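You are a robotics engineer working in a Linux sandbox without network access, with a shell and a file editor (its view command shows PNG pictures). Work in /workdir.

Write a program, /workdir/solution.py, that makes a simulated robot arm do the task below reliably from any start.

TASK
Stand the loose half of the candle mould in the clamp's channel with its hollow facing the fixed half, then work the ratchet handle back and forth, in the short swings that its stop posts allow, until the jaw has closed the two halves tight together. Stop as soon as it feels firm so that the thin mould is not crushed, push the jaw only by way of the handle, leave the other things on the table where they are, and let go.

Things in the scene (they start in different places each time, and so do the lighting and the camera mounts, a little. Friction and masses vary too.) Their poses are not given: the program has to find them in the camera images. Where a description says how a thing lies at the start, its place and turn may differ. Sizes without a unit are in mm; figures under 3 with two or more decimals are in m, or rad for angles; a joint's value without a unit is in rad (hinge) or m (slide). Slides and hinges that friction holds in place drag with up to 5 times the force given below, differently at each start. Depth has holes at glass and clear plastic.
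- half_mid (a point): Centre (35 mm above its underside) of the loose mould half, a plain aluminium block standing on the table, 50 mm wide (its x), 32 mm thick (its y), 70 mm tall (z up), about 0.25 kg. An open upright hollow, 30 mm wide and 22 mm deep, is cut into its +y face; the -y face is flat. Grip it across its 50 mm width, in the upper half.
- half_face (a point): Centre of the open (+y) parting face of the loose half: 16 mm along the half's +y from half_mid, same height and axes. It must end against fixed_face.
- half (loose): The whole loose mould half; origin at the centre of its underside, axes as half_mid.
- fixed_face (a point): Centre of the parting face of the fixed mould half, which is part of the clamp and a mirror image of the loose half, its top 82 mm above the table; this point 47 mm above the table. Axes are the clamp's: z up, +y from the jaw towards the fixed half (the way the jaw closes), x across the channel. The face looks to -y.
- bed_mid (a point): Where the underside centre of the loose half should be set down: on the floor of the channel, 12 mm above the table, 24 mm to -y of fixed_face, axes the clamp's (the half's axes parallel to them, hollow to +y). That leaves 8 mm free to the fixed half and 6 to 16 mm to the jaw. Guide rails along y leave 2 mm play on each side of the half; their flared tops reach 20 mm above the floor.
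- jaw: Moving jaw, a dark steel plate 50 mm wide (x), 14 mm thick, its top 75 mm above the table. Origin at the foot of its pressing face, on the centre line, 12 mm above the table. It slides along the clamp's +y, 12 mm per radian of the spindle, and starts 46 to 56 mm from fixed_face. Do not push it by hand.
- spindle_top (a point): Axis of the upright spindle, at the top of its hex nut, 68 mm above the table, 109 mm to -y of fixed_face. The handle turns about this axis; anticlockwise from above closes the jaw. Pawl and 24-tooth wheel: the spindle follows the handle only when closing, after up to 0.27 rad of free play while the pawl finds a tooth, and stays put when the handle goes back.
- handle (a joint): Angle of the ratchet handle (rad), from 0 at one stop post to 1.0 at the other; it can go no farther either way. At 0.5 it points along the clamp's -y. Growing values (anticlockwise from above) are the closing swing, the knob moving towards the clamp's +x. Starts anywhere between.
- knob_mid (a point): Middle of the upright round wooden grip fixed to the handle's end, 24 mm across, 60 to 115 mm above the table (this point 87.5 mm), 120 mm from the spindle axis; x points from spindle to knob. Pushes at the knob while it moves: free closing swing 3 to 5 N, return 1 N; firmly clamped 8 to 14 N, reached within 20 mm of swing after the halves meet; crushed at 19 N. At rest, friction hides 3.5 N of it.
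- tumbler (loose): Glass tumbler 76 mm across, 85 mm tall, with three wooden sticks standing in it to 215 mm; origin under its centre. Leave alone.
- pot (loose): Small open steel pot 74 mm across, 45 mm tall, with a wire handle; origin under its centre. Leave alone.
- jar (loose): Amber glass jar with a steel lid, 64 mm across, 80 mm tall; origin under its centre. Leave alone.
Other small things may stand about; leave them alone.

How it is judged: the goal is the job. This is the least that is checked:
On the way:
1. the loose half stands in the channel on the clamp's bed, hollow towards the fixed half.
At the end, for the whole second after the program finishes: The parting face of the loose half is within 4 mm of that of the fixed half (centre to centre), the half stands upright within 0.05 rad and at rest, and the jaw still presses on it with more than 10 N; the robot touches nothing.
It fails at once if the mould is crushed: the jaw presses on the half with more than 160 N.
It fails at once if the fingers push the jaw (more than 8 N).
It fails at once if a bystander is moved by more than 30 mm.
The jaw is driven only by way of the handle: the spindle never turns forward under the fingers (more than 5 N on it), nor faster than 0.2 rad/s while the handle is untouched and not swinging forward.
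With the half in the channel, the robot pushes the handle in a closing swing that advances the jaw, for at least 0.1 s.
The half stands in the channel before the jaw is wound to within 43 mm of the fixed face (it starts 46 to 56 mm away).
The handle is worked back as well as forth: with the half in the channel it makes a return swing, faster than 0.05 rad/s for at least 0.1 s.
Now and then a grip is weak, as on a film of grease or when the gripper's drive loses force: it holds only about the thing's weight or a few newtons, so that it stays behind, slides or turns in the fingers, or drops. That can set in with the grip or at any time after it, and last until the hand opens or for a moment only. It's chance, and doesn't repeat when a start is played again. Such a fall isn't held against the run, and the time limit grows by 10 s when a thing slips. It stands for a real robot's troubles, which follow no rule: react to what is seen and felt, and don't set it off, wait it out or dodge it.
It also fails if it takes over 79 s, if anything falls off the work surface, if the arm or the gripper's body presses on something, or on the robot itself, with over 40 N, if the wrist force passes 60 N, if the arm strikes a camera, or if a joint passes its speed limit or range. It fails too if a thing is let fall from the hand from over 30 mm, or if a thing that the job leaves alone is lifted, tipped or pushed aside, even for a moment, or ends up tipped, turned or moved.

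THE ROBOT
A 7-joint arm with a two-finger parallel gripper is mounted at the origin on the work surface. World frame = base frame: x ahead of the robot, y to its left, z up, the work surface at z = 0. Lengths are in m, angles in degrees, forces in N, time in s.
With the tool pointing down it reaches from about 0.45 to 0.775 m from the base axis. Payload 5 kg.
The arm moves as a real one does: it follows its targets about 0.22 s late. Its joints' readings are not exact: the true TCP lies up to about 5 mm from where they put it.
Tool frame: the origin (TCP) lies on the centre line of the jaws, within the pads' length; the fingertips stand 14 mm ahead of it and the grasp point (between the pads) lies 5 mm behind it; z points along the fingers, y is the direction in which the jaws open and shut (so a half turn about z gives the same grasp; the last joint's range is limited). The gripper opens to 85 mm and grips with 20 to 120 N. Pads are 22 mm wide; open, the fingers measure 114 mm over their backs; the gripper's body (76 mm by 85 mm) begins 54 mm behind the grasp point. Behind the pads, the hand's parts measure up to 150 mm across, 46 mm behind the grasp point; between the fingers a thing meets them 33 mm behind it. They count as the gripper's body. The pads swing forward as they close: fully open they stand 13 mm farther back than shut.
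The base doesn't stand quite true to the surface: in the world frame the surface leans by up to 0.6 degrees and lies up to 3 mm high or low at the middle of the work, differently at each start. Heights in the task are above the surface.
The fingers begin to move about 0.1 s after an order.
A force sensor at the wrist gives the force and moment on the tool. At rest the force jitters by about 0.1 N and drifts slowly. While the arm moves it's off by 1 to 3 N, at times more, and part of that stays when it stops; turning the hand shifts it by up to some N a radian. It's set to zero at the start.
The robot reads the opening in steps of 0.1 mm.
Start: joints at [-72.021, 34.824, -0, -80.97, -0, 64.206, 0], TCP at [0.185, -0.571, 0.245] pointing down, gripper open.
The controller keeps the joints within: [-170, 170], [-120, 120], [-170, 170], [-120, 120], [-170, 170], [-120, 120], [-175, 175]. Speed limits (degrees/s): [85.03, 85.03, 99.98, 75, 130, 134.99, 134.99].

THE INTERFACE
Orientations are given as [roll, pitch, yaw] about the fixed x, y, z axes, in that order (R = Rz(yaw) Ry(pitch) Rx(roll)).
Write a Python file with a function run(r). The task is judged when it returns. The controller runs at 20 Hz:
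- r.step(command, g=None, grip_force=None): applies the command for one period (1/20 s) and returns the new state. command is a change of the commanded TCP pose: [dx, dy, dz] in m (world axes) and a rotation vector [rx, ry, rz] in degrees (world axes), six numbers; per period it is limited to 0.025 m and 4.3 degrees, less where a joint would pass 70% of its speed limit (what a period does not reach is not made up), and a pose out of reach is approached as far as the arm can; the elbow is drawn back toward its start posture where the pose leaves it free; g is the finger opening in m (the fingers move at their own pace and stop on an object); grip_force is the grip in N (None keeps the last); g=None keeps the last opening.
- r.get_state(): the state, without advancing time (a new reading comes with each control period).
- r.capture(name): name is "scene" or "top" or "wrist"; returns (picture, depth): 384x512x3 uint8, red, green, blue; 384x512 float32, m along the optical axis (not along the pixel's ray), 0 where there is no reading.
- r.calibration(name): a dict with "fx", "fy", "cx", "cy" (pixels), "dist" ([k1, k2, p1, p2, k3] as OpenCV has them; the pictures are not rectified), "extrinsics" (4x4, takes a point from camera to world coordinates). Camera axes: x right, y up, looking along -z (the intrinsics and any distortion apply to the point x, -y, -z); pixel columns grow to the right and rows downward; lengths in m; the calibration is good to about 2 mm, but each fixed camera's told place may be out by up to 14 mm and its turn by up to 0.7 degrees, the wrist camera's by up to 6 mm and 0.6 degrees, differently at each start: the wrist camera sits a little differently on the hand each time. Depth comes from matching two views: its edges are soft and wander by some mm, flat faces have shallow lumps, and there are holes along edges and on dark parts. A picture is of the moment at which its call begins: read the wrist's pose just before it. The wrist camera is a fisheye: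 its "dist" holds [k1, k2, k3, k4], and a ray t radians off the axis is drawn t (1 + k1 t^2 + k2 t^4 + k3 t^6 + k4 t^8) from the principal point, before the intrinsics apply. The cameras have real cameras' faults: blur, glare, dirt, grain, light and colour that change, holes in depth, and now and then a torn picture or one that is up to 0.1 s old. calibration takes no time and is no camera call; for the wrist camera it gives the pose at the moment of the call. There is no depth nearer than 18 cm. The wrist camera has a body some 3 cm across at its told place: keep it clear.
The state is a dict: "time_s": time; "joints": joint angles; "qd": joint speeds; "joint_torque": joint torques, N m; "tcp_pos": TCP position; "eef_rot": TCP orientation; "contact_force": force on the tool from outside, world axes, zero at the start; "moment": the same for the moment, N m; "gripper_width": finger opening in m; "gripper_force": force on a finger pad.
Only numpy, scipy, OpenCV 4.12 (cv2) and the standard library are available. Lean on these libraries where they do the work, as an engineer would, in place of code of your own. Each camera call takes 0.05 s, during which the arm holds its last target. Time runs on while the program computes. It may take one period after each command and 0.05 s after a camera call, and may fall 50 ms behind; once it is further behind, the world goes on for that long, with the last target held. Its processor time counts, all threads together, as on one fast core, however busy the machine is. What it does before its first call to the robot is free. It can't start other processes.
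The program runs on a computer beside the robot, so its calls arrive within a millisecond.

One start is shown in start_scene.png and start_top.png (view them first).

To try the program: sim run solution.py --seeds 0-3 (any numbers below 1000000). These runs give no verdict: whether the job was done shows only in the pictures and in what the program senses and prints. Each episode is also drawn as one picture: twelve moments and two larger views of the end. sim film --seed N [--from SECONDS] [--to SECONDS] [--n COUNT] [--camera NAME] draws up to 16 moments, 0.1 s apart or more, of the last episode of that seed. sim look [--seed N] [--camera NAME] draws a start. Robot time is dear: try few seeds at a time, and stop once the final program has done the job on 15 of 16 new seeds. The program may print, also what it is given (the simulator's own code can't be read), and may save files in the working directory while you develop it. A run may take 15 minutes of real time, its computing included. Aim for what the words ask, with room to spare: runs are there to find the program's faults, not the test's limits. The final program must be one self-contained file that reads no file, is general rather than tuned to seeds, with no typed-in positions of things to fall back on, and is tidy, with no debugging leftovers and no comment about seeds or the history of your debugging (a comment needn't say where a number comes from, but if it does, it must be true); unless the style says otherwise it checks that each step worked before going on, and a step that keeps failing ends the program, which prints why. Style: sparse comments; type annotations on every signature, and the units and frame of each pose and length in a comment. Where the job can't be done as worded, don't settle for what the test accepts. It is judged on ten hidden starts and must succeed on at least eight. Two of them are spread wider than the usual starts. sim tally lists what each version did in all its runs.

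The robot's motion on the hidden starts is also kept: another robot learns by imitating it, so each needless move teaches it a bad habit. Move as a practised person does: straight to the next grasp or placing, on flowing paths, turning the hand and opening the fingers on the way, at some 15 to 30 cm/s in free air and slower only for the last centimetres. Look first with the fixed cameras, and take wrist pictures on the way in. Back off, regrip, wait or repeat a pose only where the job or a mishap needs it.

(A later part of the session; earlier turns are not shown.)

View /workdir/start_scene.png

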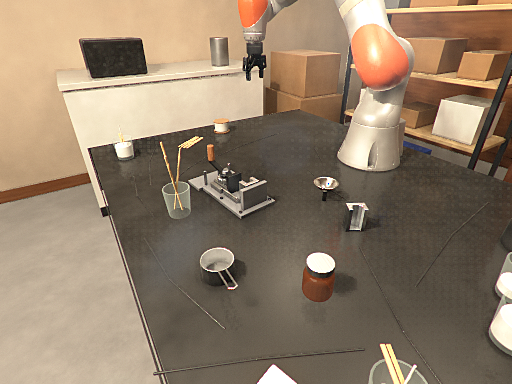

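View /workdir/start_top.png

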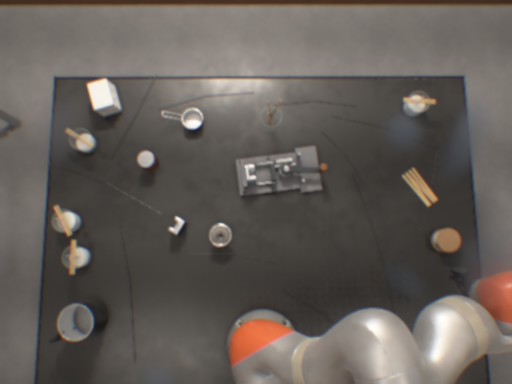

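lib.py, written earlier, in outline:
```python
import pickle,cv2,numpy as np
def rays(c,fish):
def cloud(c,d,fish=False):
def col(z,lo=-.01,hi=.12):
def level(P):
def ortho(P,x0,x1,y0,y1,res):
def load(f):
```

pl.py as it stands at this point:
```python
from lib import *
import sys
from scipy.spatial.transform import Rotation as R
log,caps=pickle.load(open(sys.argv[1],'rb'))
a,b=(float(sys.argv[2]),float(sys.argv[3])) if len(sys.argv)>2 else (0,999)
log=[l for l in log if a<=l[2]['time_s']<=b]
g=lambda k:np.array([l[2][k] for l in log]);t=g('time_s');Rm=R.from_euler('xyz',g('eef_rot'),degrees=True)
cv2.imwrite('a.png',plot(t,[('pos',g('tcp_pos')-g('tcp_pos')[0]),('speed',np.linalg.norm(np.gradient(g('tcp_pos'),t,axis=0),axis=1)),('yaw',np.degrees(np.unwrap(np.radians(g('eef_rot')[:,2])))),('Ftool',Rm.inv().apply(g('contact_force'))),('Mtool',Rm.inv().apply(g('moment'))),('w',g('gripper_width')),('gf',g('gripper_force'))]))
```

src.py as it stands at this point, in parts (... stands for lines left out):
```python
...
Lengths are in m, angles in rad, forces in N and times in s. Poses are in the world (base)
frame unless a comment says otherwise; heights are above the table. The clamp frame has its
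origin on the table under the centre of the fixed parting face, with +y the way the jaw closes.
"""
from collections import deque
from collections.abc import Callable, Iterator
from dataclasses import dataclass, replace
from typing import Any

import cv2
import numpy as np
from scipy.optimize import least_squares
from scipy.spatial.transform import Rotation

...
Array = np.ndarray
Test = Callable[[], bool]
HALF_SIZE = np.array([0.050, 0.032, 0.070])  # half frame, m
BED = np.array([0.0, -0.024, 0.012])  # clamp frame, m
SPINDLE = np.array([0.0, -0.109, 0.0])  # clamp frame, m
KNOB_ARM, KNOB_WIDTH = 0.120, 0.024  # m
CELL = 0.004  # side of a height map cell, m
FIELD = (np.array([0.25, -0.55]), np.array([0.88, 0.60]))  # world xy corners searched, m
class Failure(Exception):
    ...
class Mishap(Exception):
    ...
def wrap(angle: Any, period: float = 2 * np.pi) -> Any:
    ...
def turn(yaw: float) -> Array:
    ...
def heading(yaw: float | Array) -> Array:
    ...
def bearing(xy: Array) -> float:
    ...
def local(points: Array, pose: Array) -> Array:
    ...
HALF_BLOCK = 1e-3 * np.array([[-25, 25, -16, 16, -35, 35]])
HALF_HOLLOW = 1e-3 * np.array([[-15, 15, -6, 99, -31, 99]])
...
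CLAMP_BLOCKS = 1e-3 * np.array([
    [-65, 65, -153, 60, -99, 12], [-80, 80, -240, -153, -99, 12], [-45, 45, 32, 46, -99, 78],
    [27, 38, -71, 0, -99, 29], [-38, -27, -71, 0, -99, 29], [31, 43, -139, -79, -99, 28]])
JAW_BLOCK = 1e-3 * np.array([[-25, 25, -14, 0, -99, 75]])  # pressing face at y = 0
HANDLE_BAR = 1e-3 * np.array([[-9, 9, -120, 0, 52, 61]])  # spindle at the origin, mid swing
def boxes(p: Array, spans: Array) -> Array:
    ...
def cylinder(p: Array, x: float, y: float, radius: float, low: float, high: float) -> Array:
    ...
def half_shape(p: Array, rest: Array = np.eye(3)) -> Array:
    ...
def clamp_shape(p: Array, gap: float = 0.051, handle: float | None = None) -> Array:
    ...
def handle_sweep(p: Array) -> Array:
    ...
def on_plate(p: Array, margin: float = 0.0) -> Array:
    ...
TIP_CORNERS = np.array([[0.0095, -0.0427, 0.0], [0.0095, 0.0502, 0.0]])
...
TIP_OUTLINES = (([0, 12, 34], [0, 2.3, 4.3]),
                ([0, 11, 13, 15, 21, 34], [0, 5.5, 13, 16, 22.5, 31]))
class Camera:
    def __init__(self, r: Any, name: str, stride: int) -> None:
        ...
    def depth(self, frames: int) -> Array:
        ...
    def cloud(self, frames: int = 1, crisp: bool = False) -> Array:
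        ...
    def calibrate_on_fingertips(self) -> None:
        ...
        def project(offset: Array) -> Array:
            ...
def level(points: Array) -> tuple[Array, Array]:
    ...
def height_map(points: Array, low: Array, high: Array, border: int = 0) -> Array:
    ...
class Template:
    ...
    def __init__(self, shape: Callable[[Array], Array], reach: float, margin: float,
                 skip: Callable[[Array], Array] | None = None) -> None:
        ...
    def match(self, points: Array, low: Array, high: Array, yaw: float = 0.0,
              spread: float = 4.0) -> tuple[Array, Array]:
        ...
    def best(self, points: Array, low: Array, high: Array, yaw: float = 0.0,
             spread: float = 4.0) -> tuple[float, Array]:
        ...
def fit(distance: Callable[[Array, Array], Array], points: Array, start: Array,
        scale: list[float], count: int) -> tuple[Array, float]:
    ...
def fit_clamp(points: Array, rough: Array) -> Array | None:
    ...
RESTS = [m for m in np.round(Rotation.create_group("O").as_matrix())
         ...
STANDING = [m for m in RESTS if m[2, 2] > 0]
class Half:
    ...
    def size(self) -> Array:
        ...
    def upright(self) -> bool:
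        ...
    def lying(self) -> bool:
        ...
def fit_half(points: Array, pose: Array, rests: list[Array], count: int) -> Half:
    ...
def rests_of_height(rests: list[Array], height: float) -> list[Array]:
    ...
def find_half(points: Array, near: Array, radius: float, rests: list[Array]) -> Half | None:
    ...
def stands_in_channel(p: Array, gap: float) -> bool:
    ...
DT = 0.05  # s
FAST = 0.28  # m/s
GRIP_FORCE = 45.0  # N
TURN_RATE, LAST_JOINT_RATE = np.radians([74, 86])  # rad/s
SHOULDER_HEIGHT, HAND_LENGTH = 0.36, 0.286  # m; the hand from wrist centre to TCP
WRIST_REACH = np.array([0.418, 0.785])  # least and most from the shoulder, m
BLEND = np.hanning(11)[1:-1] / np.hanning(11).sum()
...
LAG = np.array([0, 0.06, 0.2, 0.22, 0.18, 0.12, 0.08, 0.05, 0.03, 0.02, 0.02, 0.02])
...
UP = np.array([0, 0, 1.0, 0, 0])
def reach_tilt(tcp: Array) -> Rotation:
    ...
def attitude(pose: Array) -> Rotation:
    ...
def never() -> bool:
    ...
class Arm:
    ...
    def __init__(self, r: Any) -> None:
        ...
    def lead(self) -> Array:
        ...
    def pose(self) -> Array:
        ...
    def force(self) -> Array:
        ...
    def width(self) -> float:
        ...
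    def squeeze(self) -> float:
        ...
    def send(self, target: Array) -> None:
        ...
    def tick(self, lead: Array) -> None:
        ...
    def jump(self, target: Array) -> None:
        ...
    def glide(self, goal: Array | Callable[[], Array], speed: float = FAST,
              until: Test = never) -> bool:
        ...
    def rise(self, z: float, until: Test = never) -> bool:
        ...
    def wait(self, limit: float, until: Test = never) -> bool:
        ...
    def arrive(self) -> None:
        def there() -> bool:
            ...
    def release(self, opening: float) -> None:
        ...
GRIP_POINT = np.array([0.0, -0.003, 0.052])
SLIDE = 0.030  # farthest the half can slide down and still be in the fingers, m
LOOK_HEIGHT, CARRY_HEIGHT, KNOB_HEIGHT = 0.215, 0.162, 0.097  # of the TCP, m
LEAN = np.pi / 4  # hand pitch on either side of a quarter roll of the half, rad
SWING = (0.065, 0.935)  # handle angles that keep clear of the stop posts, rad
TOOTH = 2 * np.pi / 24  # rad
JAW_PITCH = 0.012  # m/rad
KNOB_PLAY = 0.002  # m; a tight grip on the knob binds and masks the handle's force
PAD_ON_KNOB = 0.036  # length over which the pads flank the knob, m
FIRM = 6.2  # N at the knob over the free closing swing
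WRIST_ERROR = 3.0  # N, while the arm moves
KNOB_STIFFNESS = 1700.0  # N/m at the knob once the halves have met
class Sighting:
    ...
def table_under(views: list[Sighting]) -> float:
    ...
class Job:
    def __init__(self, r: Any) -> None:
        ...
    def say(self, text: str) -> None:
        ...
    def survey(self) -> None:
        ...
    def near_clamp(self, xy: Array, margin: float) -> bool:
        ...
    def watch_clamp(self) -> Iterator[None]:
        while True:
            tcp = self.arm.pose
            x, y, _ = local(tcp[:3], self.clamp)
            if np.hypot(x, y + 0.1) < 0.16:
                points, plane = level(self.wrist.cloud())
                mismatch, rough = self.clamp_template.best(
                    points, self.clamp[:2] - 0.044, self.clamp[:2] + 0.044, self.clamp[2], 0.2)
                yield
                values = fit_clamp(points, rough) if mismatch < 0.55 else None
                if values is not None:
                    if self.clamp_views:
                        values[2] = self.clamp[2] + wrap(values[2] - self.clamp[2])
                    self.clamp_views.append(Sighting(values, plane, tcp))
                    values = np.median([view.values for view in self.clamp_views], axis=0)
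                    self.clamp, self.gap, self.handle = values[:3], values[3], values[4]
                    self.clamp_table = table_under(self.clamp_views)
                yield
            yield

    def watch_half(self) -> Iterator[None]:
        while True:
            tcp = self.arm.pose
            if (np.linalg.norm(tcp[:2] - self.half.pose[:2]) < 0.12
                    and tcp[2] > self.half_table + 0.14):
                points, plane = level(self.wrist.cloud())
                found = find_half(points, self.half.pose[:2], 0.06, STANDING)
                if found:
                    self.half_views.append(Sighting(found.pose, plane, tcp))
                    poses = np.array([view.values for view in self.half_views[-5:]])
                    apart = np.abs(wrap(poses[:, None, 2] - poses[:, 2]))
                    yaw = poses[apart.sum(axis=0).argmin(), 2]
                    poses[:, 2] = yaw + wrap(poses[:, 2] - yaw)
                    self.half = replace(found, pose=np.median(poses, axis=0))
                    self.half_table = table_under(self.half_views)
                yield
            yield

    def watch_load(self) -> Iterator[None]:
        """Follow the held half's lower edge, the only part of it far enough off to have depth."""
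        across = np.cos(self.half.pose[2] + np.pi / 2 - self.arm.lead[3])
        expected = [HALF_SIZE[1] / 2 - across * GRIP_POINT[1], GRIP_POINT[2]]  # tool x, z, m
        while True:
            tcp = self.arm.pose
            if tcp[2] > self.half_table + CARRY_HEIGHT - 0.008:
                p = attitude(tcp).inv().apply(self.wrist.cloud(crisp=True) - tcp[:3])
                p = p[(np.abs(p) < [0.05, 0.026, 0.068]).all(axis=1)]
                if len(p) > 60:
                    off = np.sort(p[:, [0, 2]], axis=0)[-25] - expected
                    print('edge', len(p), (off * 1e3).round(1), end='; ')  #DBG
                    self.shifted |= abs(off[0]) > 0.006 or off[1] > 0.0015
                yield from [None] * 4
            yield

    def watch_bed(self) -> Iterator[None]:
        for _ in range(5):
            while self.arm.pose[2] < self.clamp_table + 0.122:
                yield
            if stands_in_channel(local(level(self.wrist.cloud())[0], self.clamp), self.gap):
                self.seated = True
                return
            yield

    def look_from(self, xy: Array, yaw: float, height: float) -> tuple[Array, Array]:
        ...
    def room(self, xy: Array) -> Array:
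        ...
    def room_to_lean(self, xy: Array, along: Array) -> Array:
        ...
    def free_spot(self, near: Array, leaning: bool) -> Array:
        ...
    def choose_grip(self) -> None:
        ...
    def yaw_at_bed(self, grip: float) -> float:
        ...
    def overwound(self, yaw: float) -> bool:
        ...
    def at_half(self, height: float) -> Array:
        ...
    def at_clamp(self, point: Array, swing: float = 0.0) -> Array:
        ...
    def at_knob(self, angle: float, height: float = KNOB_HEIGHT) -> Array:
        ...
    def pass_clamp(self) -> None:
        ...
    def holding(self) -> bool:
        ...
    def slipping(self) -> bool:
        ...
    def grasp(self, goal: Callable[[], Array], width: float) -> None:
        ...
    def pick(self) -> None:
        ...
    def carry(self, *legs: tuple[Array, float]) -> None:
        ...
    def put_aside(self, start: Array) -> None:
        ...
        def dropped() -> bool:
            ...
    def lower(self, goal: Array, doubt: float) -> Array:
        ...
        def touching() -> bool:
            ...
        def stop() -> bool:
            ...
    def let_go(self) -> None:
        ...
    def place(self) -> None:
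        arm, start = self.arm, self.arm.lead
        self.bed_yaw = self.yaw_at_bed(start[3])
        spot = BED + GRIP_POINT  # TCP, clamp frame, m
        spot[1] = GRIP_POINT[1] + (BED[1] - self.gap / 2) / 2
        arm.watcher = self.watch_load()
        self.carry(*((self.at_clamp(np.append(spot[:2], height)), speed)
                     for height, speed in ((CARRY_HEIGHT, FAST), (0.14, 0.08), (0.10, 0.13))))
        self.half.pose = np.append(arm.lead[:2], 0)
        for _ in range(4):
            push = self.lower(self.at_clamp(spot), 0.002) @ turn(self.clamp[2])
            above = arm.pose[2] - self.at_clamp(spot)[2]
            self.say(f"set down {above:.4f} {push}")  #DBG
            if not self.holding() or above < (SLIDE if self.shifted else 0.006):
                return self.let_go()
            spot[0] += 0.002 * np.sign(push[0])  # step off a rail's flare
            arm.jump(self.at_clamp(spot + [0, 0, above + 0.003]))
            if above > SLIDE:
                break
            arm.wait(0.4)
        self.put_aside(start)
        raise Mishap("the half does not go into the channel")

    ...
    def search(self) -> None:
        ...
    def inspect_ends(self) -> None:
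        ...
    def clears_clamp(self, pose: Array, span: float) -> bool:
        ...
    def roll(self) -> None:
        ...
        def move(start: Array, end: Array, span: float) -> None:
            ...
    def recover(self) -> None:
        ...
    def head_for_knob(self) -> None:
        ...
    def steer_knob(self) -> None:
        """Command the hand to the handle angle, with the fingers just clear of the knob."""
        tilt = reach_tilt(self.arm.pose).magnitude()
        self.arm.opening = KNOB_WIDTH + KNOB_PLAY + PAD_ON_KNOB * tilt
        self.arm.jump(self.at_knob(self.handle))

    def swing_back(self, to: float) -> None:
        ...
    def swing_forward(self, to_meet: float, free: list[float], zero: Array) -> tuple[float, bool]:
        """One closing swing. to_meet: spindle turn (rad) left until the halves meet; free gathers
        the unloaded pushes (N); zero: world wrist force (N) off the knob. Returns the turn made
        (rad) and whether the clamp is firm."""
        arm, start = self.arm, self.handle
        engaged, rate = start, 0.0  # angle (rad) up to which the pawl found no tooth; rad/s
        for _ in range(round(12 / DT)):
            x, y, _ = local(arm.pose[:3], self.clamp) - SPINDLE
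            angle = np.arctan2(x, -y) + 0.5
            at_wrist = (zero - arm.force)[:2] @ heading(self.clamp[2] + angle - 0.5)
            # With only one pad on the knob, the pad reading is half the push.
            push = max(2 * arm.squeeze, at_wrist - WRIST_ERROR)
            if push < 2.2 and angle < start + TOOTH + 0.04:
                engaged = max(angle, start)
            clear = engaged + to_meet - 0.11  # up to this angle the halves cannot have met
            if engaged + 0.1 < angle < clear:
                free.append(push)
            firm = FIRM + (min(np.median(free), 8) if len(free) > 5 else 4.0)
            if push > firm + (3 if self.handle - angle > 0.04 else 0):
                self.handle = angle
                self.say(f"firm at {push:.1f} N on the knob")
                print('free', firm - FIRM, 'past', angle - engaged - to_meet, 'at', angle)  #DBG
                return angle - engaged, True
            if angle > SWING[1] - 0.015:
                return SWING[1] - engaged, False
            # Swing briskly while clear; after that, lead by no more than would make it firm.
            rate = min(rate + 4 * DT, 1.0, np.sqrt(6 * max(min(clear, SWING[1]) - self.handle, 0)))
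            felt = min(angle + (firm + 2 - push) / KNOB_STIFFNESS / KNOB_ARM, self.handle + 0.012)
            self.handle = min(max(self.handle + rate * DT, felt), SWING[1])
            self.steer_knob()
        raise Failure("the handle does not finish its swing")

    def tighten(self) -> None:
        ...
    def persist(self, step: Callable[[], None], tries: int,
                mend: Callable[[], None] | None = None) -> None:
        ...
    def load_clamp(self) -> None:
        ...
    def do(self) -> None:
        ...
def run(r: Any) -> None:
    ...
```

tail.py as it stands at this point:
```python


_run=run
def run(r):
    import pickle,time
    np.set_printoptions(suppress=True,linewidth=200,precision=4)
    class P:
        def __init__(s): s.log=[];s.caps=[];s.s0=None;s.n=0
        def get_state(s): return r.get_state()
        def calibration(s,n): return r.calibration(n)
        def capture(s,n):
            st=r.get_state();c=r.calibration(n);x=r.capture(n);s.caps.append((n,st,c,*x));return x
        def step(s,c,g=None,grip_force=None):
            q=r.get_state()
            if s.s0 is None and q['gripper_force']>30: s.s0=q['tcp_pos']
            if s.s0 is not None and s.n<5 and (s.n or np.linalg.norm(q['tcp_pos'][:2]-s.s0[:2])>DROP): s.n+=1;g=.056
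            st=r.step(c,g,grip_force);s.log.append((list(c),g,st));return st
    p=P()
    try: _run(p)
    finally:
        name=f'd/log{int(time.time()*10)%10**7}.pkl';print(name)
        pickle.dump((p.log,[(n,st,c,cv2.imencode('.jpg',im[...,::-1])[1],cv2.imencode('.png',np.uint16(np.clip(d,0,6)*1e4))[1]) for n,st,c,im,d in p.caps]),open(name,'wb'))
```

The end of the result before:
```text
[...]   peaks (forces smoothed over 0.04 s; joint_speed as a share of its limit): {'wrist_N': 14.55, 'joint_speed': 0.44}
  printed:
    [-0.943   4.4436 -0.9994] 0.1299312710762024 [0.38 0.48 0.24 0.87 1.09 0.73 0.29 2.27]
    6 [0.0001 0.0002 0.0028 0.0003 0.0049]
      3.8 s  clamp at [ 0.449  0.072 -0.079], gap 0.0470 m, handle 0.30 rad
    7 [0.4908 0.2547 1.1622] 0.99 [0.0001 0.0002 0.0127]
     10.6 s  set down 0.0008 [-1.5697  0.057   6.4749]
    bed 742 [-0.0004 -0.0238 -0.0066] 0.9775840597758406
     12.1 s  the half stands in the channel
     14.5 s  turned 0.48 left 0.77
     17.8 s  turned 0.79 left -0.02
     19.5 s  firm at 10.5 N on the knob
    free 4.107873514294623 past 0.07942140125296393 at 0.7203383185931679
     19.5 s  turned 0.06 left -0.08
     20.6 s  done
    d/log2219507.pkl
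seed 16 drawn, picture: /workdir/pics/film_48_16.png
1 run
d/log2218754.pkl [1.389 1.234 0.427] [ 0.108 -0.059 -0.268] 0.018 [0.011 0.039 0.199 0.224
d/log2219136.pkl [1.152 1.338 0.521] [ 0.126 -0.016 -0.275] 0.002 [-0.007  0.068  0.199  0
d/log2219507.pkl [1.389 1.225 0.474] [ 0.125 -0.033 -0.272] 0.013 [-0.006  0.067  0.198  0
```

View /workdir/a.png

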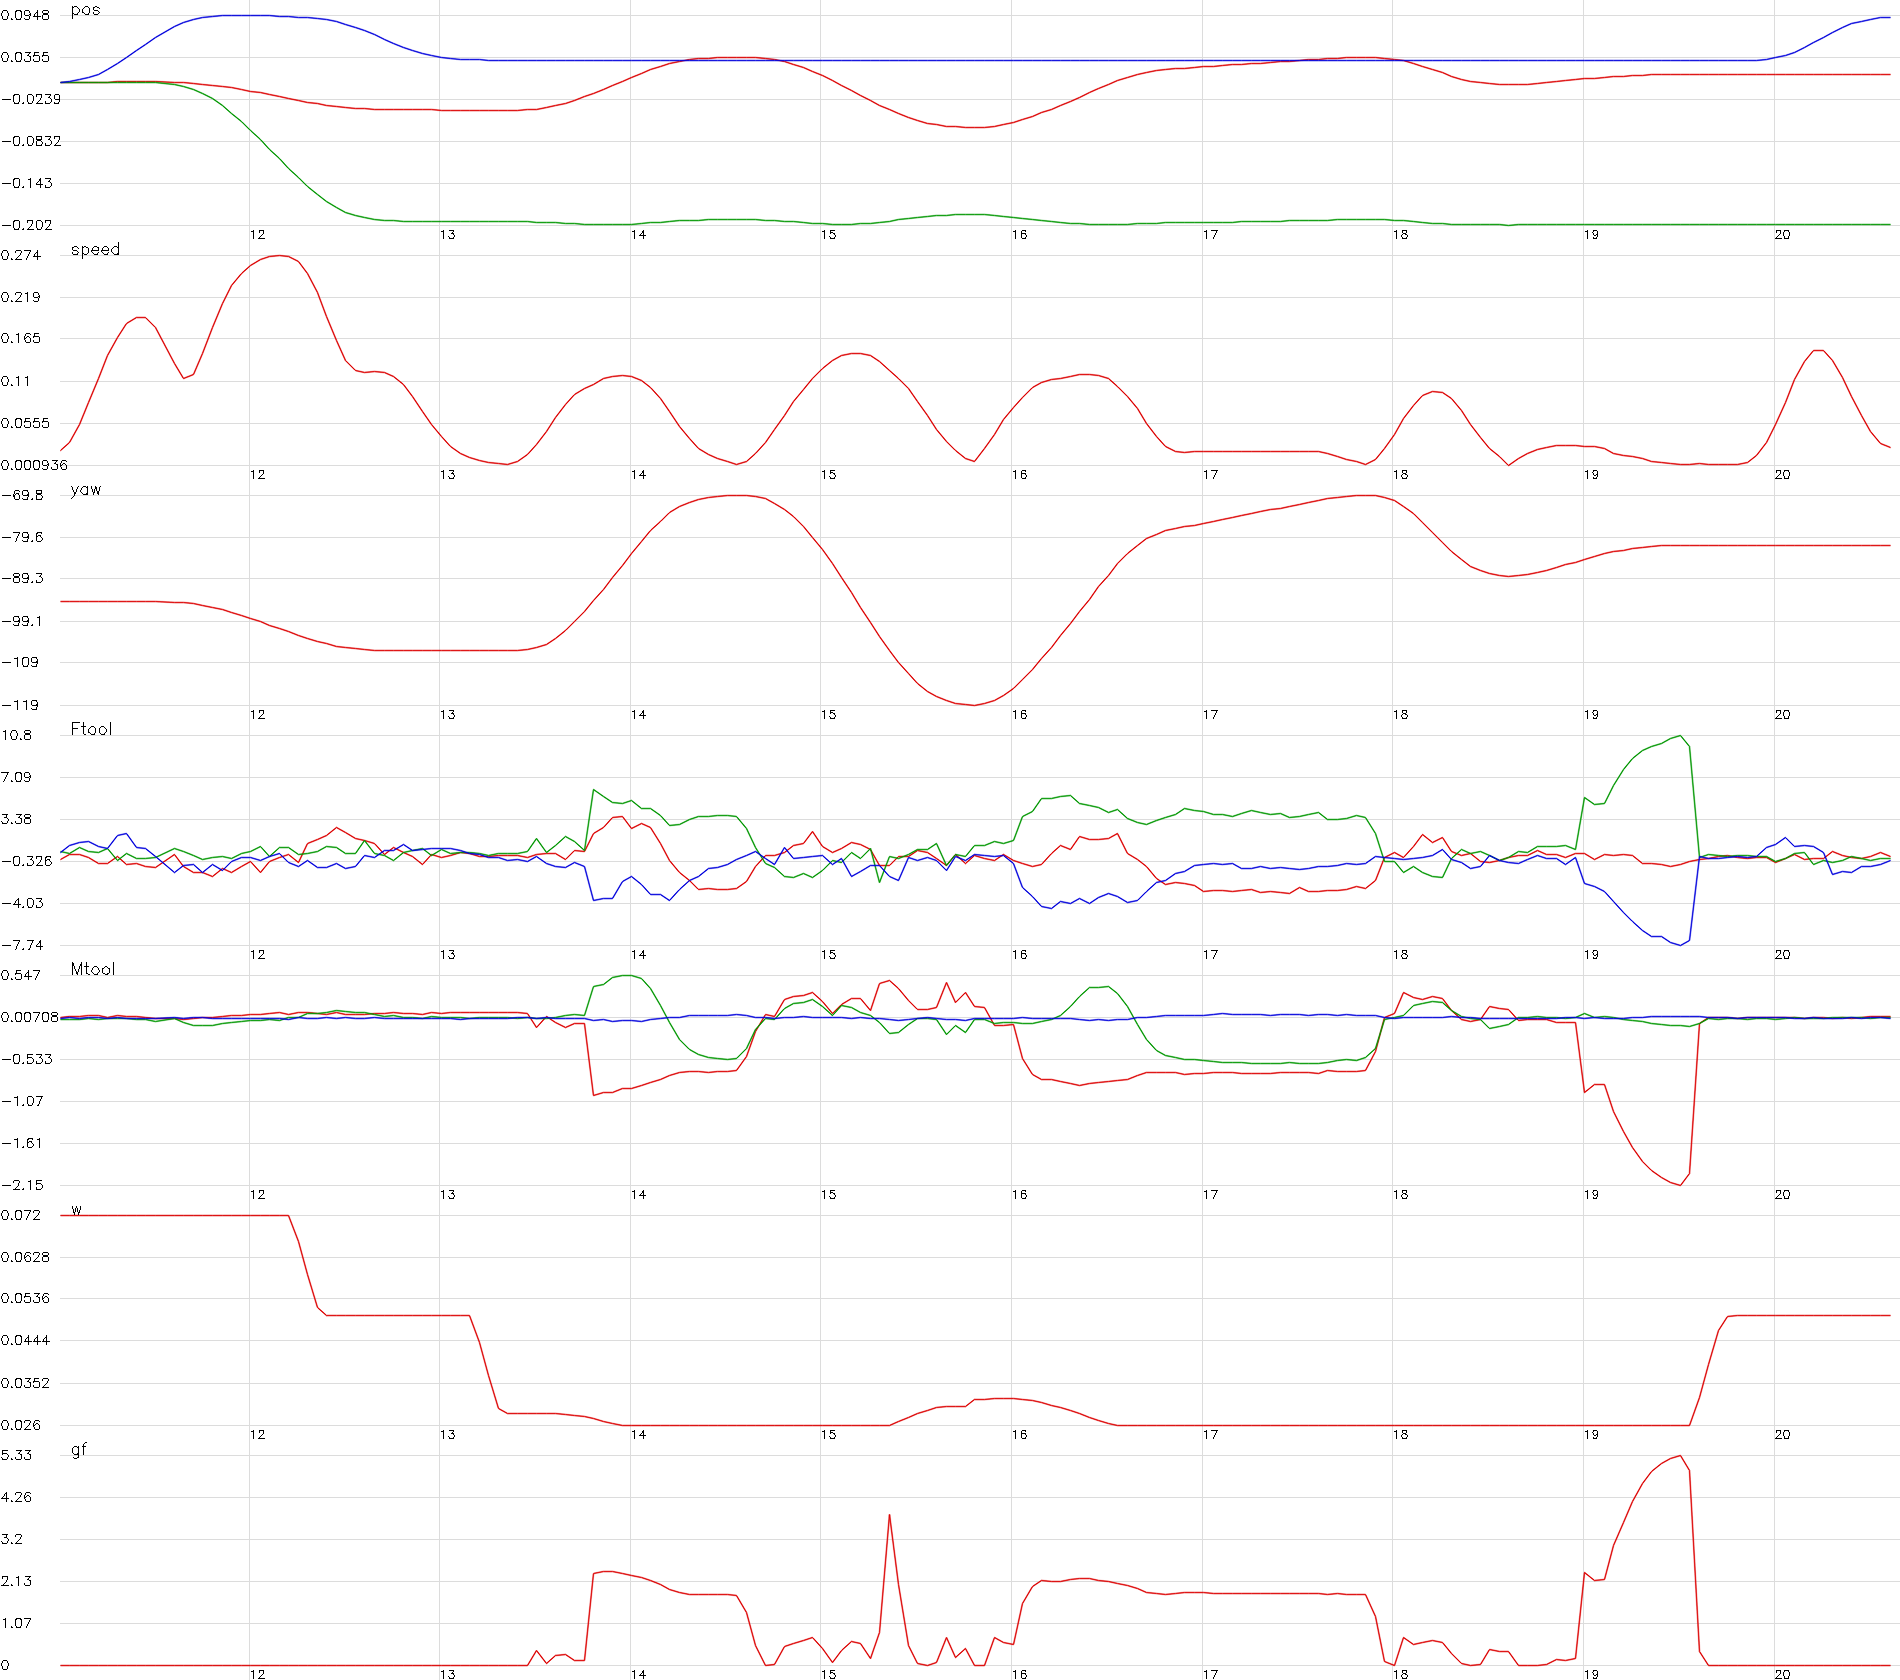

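```bash
cd /workdir; python3 - <<'E'
s=open('src.py').read()
def rep(a,b):
    global s
    assert s.count(a)==1,(s.count(a),a)
    s=s.replace(a,b)
rep('''        tilt = reach_tilt(self.arm.pose).magnitude()
''','''        goal = self.at_knob(self.handle)
        tilt = max(reach_tilt(pose).magnitude() for pose in (self.arm.pose, goal))
''')
rep('''PAD_ON_KNOB * tilt
        self.arm.jump(self.at_knob(self.handle))''','''PAD_ON_KNOB * tilt
        self.arm.jump(goal)''')
rep("push = max(2 * arm.squeeze, at_wrist - WRIST_ERROR)","push = np.clip(2 * arm.squeeze, at_wrist - WRIST_ERROR, at_wrist + WRIST_ERROR)")
open('src.py','w').write(s)
t=open('tail.py').read()
t=t.replace("            st=r.step(c,g,grip_force);","""            if DROP<0 and s.s0 is not None and s.m<2 and (s.m or (np.linalg.norm(q['tcp_pos'][:2]-s.s0[:2])>.1 and q['tcp_pos'][2]<-DROP)): s.m+=1;g=.0494
            st=r.step(c,g,grip_force);""").replace("s.n=0","s.n=0;s.m=0").replace("s.s0[:2])>DROP)","s.s0[:2])>DROP>0)")
open('tail.py','w').write(t)
E
. ./mk.sh; rm d/log*; F='s/edge [^;]*; //g'; G='turned\|drawn\|printed\|clamp at\|^    [0-9] \[\|^    \[.*\] 0\.[0-9]* \['
mk 0.12; for s in 14 16; do sim run dev.py --seeds $s-$s | sed "$F" | grep -v "$G"; done; mk 0.04; sim run dev.py --seeds 30-31 | sed "$F" | grep -v "$G"; mk -0.125;  sim run dev.py --seeds 32-32 | sed "$F" | grep -v "$G"; mk -0.15;  sim run dev.py --seeds 33-33 | sed "$F" | grep -v "$G"
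```

```text
seed 14: ran (56.95 s, 0.4 s of it while the program computed)
  peaks (forces smoothed over 0.04 s; joint_speed as a share of its limit): {'wrist_N': 17.91, 'joint_speed': 0.7}
      7.2 s  the half stayed behind
     12.4 s  the half slipped
     14.2 s  the half has fallen over
    [0.4474 0.1537 0.9032] [ 0. -0. -1.  0.  1. -0.  1.  0.  0.] 0.9725829725829725
    18 [0.414  0.2754 2.1852] 0.98 [0.0003 0.0006 0.0066]
     44.4 s  set down 0.0012 [-2.146   0.0599 10.896 ]
    bed 681 [ 0.0006 -0.0233 -0.0156] 0.9813200498132005
     45.9 s  the half stands in the channel
     54.3 s  firm at 10.8 N on the knob
    free 3.818388506770133 past 0.07466225039321872 at 0.7071641876459293
     55.4 s  done
    d/log2220625.pkl
1 run
seed 16: ran (13.04 s, 0.29 s of it while the program computed)
  peaks (forces smoothed over 0.04 s; joint_speed as a share of its limit): {'wrist_N': 8.41, 'joint_speed': 0.44}
      8.3 s  the half slipped
    bed 190 [-0.0019 -0.0256  0.0161] 0.36114570361145704
    bed 73 [-0.0012 -0.0209  3.0262] 0.44095665171898357
    bed 87 [-0.0005 -0.0255  0.011 ] 0.3456521739130435
    stopped: the half is neither in the channel nor free on the table
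    d/log2220928.pkl
1 run
seed 30: ran (62.56 s, 0.51 s of it while the program computed)
  peaks (forces smoothed over 0.04 s; joint_speed as a share of its limit): {'wrist_N': 19.88, 'joint_speed': 0.7}
      8.2 s  the half slipped
      8.9 s  the half has fallen over
    [0.4952 0.2574 1.3596] [ 0.  0.  1.  0. -1.  0.  1.  0.  0.] 0.9957285239677266
     22.0 s  the half stayed behind
     23.4 s  the half has fallen over
    [0.4963 0.2602 2.0299] [ 0.  0.  1.  0. -1.  0.  1.  0.  0.] 0.9938036224976168
    18 [0.4923 0.2732 5.2002] 0.97 [0.0005 0.0006 0.0109]
     40.7 s  the half stayed behind
     47.6 s  set down 0.0130 [-13.0461  -2.9998  43.6994]
     49.4 s  set down 0.0017 [-1.0657  0.3409  5.0633]
    bed 552 [-0.0016 -0.0261 -0.0245] 0.9539227895392279
     50.9 s  the half stands in the channel
     59.9 s  firm at 10.8 N on the knob
    free 4.321713522076606 past 0.06759172780713252 at 0.6994257129671624
     61.0 s  done
    d/log2221907.pkl
seed 31: ran (51.63 s, 0.38 s of it while the program computed)
  peaks (forces smoothed over 0.04 s; joint_speed as a share of its limit): {'wrist_N': 14.15, 'joint_speed': 0.7}
      8.2 s  the half slipped
      8.9 s  the half has fallen over
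    [0.6335 0.2225 0.8595] [0. 0. 1. 1. 0. 0. 0. 1. 0.] 0.9512
     39.6 s  set down 0.0021 [-2.218  -0.4666  8.6238]
    bed 654 [ 0.0003 -0.0234 -0.0231] 0.9601494396014943
     41.1 s  the half stands in the channel
     49.1 s  firm at 10.9 N on the knob
    free 4.289283826947211 past 0.10686223968134512 at 0.7302552175655406
     50.2 s  done
    d/log2221660.pkl
2 run
seed 32: ran (24.49 s, 0.24 s of it while the program computed)
  peaks (forces smoothed over 0.04 s; joint_speed as a share of its limit): {'wrist_N': 13.38, 'joint_speed': 0.4}
     11.3 s  set down 0.0008 [-1.6776  1.009   6.729 ]
    bed 767 [-0.0001 -0.0248 -0.0023] 0.9601494396014943
     12.9 s  the half stands in the channel
     21.9 s  firm at 10.1 N on the knob
    free 3.762110620737075 past 0.12387157587187292 at 0.7156762754784574
     23.1 s  done
    d/log2222311.pkl
1 run
seed 33: ran (24.18 s, 0.28 s of it while the program computed)
  peaks (forces smoothed over 0.04 s; joint_speed as a share of its limit): {'wrist_N': 12.56, 'joint_speed': 0.42}
     12.6 s  set down -0.0001 [-1.4125  0.3421  9.2905]
    bed 706 [ 0.0013 -0.0244 -0.0097] 0.9688667496886675
     14.1 s  the half stands in the channel
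     21.7 s  firm at 10.8 N on the knob
    free 4.4325318932533255 past 0.07499483763491122 at 0.7328804829501574
     22.8 s  done
    d/log2222732.pkl
1 run
```

```bash
cd /workdir; cat > t6.py <<'E'
from src import *
from lib import load
import glob
np.set_printoptions(suppress=True,precision=1,linewidth=200)
class F:
    def __init__(s,c): s.c=c;s.i=0
    def get_state(s): return s.c[s.i][1]
    def calibration(s,n): return s.c[s.i][2]
    def capture(s,n): s.i+=1;return s.c[s.i-1][3:]
CT=Template(clamp_shape,.26,.012,handle_sweep)
for f in sorted(glob.glob('d/log*')):
    log,caps=load(f);r=F(caps);w=Camera(r,'wrist',2);w.calibrate_on_fingertips();print(f,w.offset*1e3)
    r.i=3;_,cl=CT.best(level(Camera(r,'top',1).cloud(2))[0],*FIELD);V=[]
    for i in range(6,12):
        r.i=i;P,k=level(w.cloud());v=fit_clamp(P,CT.best(P,cl[:2]-.044,cl[:2]+.044,cl[2],.2)[1])
        if v is not None: V.append(v)
    v=np.median(V,0);print(' pass yaw',caps[9][1]['eef_rot'][2].round())
    for i,c in enumerate(caps):
        st=c[1]
        if c[0]=='wrist' and st['time_s']>6 and np.linalg.norm(st['tcp_pos'][:2]-v[:2])<.07:
            r.i=i;Q=w.cloud(crisp=True);P,k=level(Q);p=local(P,v);x,y,z=p.T
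            u=(abs(x)<.09)&(abs(y+.09)<.16)&(z>.016)&(z<.088)&((abs(x)>.026)|(y>0)|(y<-v[3]))
            o,q=fit(lambda q,a:clamp_shape(local(q,a),v[3],v[4]),p[u],np.zeros(3),[1e-3,1e-3,1e-2],1500)
            t=Rotation.from_euler('xyz',st['eef_rot'],degrees=True).inv().apply(Q-st['tcp_pos']);t=t[(np.abs(t)<[.05,.035,.06]).all(1)]
            print('  ',round(st['time_s'],1),st['eef_rot'][2].round(),st['tcp_pos'][2].round(3),u.sum(),o*1e3,round(q,2),np.percentile(t[:,1],[2,98])*1e3 if len(t)>50 else '')
E
python3 t6.py; . ./mk.sh; sed -i 's/g=.0494/g=.0503/' tail.py;  F='s/edge [^;]*; //g'; G='turned\|drawn\|printed\|clamp at\|^    [0-9] \[\|^    \[.*\] 0\.[0-9]* \['; mk -0.125;  sim run dev.py --seeds 32-32 | sed "$F" | grep -v "$G"; mk -0.155;  sim run dev.py --seeds 33-33 | sed "$F" | grep -v "$G"
```

```text
d/log2220625.pkl [-3.3  3.3  0.3]
 pass yaw -4.0
   41.4 -39.0 0.162 2930 [-0.4 -0.4  9.3] 0.95 [-22.5  23.3]
   41.7 -58.0 0.162 2997 [-1.4 -0.8 12.6] 0.89 [-23.   24.5]
   42.0 -74.0 0.161 2792 [ 0.4 -0.5 -9.9] 0.92 [-23.1  24.4]
   45.3 -80.0 0.13 4052 [-1.5 -0.3  4.5] 0.94 [-20.7  26.4]
d/log2220928.pkl [-1.   4.4 -1. ]
 pass yaw -45.0
   7.8 -65.0 0.164 3235 [ 0.2  0.1 -0.2] 0.9 [-23.7  24.2]
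   9.0 -80.0 0.189 3481 [  1.1   0.8 -12.3] 0.8 
   9.1 -80.0 0.19 3438 [  1.    0.9 -11.6] 0.79 
   11.5 -80.0 0.262 2534 [0.2 0.7 1.3] 0.84 
   11.6 -80.0 0.262 2487 [0.1 0.6 0.7] 0.85 
d/log2221660.pkl [-6.6 -2.6 -1.4]
 pass yaw -24.0
   36.9 47.0 0.165 893 [-0.2  1.2  8.6] 0.9 [-21.1  20. ]
   37.2 65.0 0.165 883 [3.3 0.8 8. ] 0.95 [-22.2  20. ]
   37.5 81.0 0.164 1345 [0.6 0.4 5.3] 0.97 [-22.6  18.9]
   40.6 89.0 0.134 1183 [0.6 0.9 8.7] 0.93 [-26.3  20.7]
d/log2221907.pkl [-2.   3.1  3.9]
 pass yaw -65.0
   45.8 73.0 0.161 296 [  0.7   1.6 -10.8] 0.94 [-19.9  21.3]
   46.1 86.0 0.16 1348 [-1.6  0.9  8.3] 0.97 [-23.2  21.5]
   46.4 92.0 0.151 1757 [-2.9  0.8  2.3] 0.96 [-22.4  21. ]
   50.3 92.0 0.129 1679 [-2.7  0.6  4.4] 0.93 [-26.8  20.8]
d/log2222311.pkl [-1.2  0.5 -1.7]
 pass yaw -3.0
   8.8 78.0 0.162 986 [-2.1 -1.1 -3.5] 0.98 [-17.4  13.5]
   9.1 82.0 0.161 1580 [-0.2 -0.6  7.7] 0.95 [-21.   18.1]
   12.3 85.0 0.13 1103 [-1.1 -0.9  2.5] 0.91 [-25.2  22.1]
d/log2222732.pkl [-2.2 -5.2 -0.1]
 pass yaw -17.0
   9.8 -73.0 0.163 2626 [-2.3  0.1  4.2] 0.95 [-24.2  22.6]
   10.1 -90.0 0.162 2461 [-1.4 -0.3  4.7] 0.91 [-24.   22.2]
   13.5 -98.0 0.129 3931 [-2.6  0.3  4.8] 0.92 [-23.9  23. ]
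seed 32: ran (22.61 s, 0.26 s of it while the program computed)
  peaks (forces smoothed over 0.04 s; joint_speed as a share of its limit): {'wrist_N': 12.52, 'joint_speed': 0.4}
     10.0 s  set down 0.0365 [0. 0. 0.]
    bed 716 [-0.0002 -0.0218 -0.0017] 0.9576587795765878
     11.5 s  the half stands in the channel
     20.1 s  firm at 10.2 N on the knob
    free 3.8133497536182395 past 0.04447582002803019 at 0.7164288181480523
     21.2 s  done
    d/log2223318.pkl
1 run
seed 33: ran (21.99 s, 0.29 s of it while the program computed)
  peaks (forces smoothed over 0.04 s; joint_speed as a share of its limit): {'wrist_N': 12.39, 'joint_speed': 0.42}
     10.6 s  set down 0.0691 [0. 0. 0.]
    bed 603 [-0.003  -0.0164 -0.0029] 0.9925280199252802
     12.0 s  the half stands in the channel
     19.5 s  firm at 10.5 N on the knob
    free 4.2065709829330435 past 0.06935051516473767 at 0.7275393613810154
     20.6 s  done
    d/log2223695.pkl
1 run
```

```bash
cd /workdir; python3 - <<'E'
s=open('src.py').read()
def rep(a,b):
    global s
    assert s.count(a)==1,(s.count(a),a)
    s=s.replace(a,b)
rep('''    def watch_load(self) -> Iterator[None]:
        """Follow the held half's lower edge, the only part of it far enough off to have depth."""
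''','''    def watch_load(self, until: Array) -> Iterator[None]:
        """Follow the held half's lower edge, the only part of it far enough off to have depth,
        until the hand is nearly over the hand pose."""
''')
rep('''        while True:
            tcp = self.arm.pose
            if tcp[2] > self.half_table + CARRY_HEIGHT - 0.008:
''','''        while np.linalg.norm(((tcp := self.arm.pose) - until)[:4] * [1, 1, 0, 0.15]) > 0.025:
            if tcp[2] > self.half_table + CARRY_HEIGHT - 0.008:
''')
rep("                yield from [None] * 4\n","                yield from [None] * 3\n")
rep('''    def watch_bed(''','''    def watch_channel(self) -> Iterator[None]:
        """Correct the clamp's place from close by, with the hand turned as it will set down."""
        start, shifts = self.clamp, [np.zeros(2)]
        while self.arm.pose[2] > self.clamp_table + 0.135:
            p = local(level(self.wrist.cloud(crisp=True))[0], start)
            x, y, z = p.T
            slot = (np.abs(x) < 0.026) & (y < 0) & (y > -self.gap)
            p = p[on_plate(p) & ~slot & (z > 0.016) & (z < 0.088)]
            if len(p) > 500:
                shift, quality = fit(lambda q, v: clamp_shape(q - [*v, 0], self.gap, self.handle),
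                                     p, np.zeros(2), [1e-3, 1e-3], 1200)
                print('chan', len(p), (shift * 1e3).round(1), round(quality, 2))  #DBG
                if quality > 0.85 and np.linalg.norm(shift) < 0.005:
                    shifts.append(shift)
                    self.clamp = start + turn(start[2]) @ [*np.median(shifts, axis=0), 0]
            yield from [None] * 3

    def watch_bed(''')
rep("arm.watcher = self.watch_load()","arm.watcher = chain(self.watch_load(self.at_clamp(spot)), self.watch_channel())")
rep("from typing import Any","from itertools import chain\nfrom typing import Any")
open('src.py','w').write(s)
E
. ./mk.sh; rm d/log*;F='s/edge [^;]*; //g'; G='turned\|drawn\|printed\|clamp at\|^    [0-9] \[\|^    \[.*\] 0\.[0-9]* \['; mk 9;  sim run dev.py --seeds 30-33 | sed "$F" | grep -v "$G"; python3 pl.py $(ls d/log* | head -1)
```

View /workdir/a.png

```text
seed 30: ran (25.97 s, 0.27 s of it while the program computed)
  peaks (forces smoothed over 0.04 s; joint_speed as a share of its limit): {'wrist_N': 14.16, 'joint_speed': 0.53}
    chan 1619 [-1.8  0.9] 0.96
    chan 1782 [-2.   0.7] 0.96
    chan 2019 [-2.2  0.9] 0.97
     12.1 s  set down 0.0011 [-1.8597  0.1967 10.4786]
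    bed 583 [-0.0002 -0.0264  0.0045] 0.9489414694894147
     13.6 s  the half stands in the channel
     23.4 s  firm at 10.8 N on the knob
    free 4.386035129427909 past 0.1024916470364664 at 0.7117672221819566
     24.6 s  done
    d/log2224373.pkl
seed 31: ran (23.46 s, 0.31 s of it while the program computed)
  peaks (forces smoothed over 0.04 s; joint_speed as a share of its limit): {'wrist_N': 13.86, 'joint_speed': 0.44}
    chan 2358 [-0.4  2. ] 0.9
    chan 2705 [-0.4  2.3] 0.9
     11.6 s  set down 0.0006 [-1.2192 -0.2567  6.164 ]
    bed 687 [ 0.0001 -0.0243  0.0036] 0.9800747198007472
     13.1 s  the half stands in the channel
     20.9 s  firm at 10.8 N on the knob
    free 4.220785349607467 past 0.07096576306927527 at 0.7275144887956151
     22.1 s  done
    d/log2224320.pkl
seed 32: ran (24.52 s, 0.32 s of it while the program computed)
  peaks (forces smoothed over 0.04 s; joint_speed as a share of its limit): {'wrist_N': 13.33, 'joint_speed': 0.4}
    chan 1788 [-1.1 -0.7] 0.97
    chan 2016 [-1.2 -0.8] 0.96
     11.5 s  set down 0.0006 [-0.834   0.4662  7.1059]
    bed 766 [-0.0004 -0.0246  0.0149] 0.9663760896637609
     13.1 s  the half stands in the channel
     22.0 s  firm at 10.5 N on the knob
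    free 4.1057056188583365 past 0.10245648445974276 at 0.7303787261784325
     23.1 s  done
    d/log2224337.pkl
seed 33: ran (24.47 s, 0.33 s of it while the program computed)
  peaks (forces smoothed over 0.04 s; joint_speed as a share of its limit): {'wrist_N': 12.36, 'joint_speed': 0.42}
    chan 2561 [-0.9 -0.4] 0.89
    chan 2807 [-1.  -0.1] 0.9
    chan 3108 [-1.3  0.1] 0.92
     12.8 s  set down -0.0002 [-2.003  -0.1107  8.1386]
    bed 716 [ 0.001  -0.0245 -0.0028] 0.9651307596513076
     14.3 s  the half stands in the channel
     21.9 s  firm at 10.7 N on the knob
    free 4.377969279885291 past 0.07714011329253856 at 0.7354591385457727
     23.1 s  done
    d/log2224319.pkl
4 run
```

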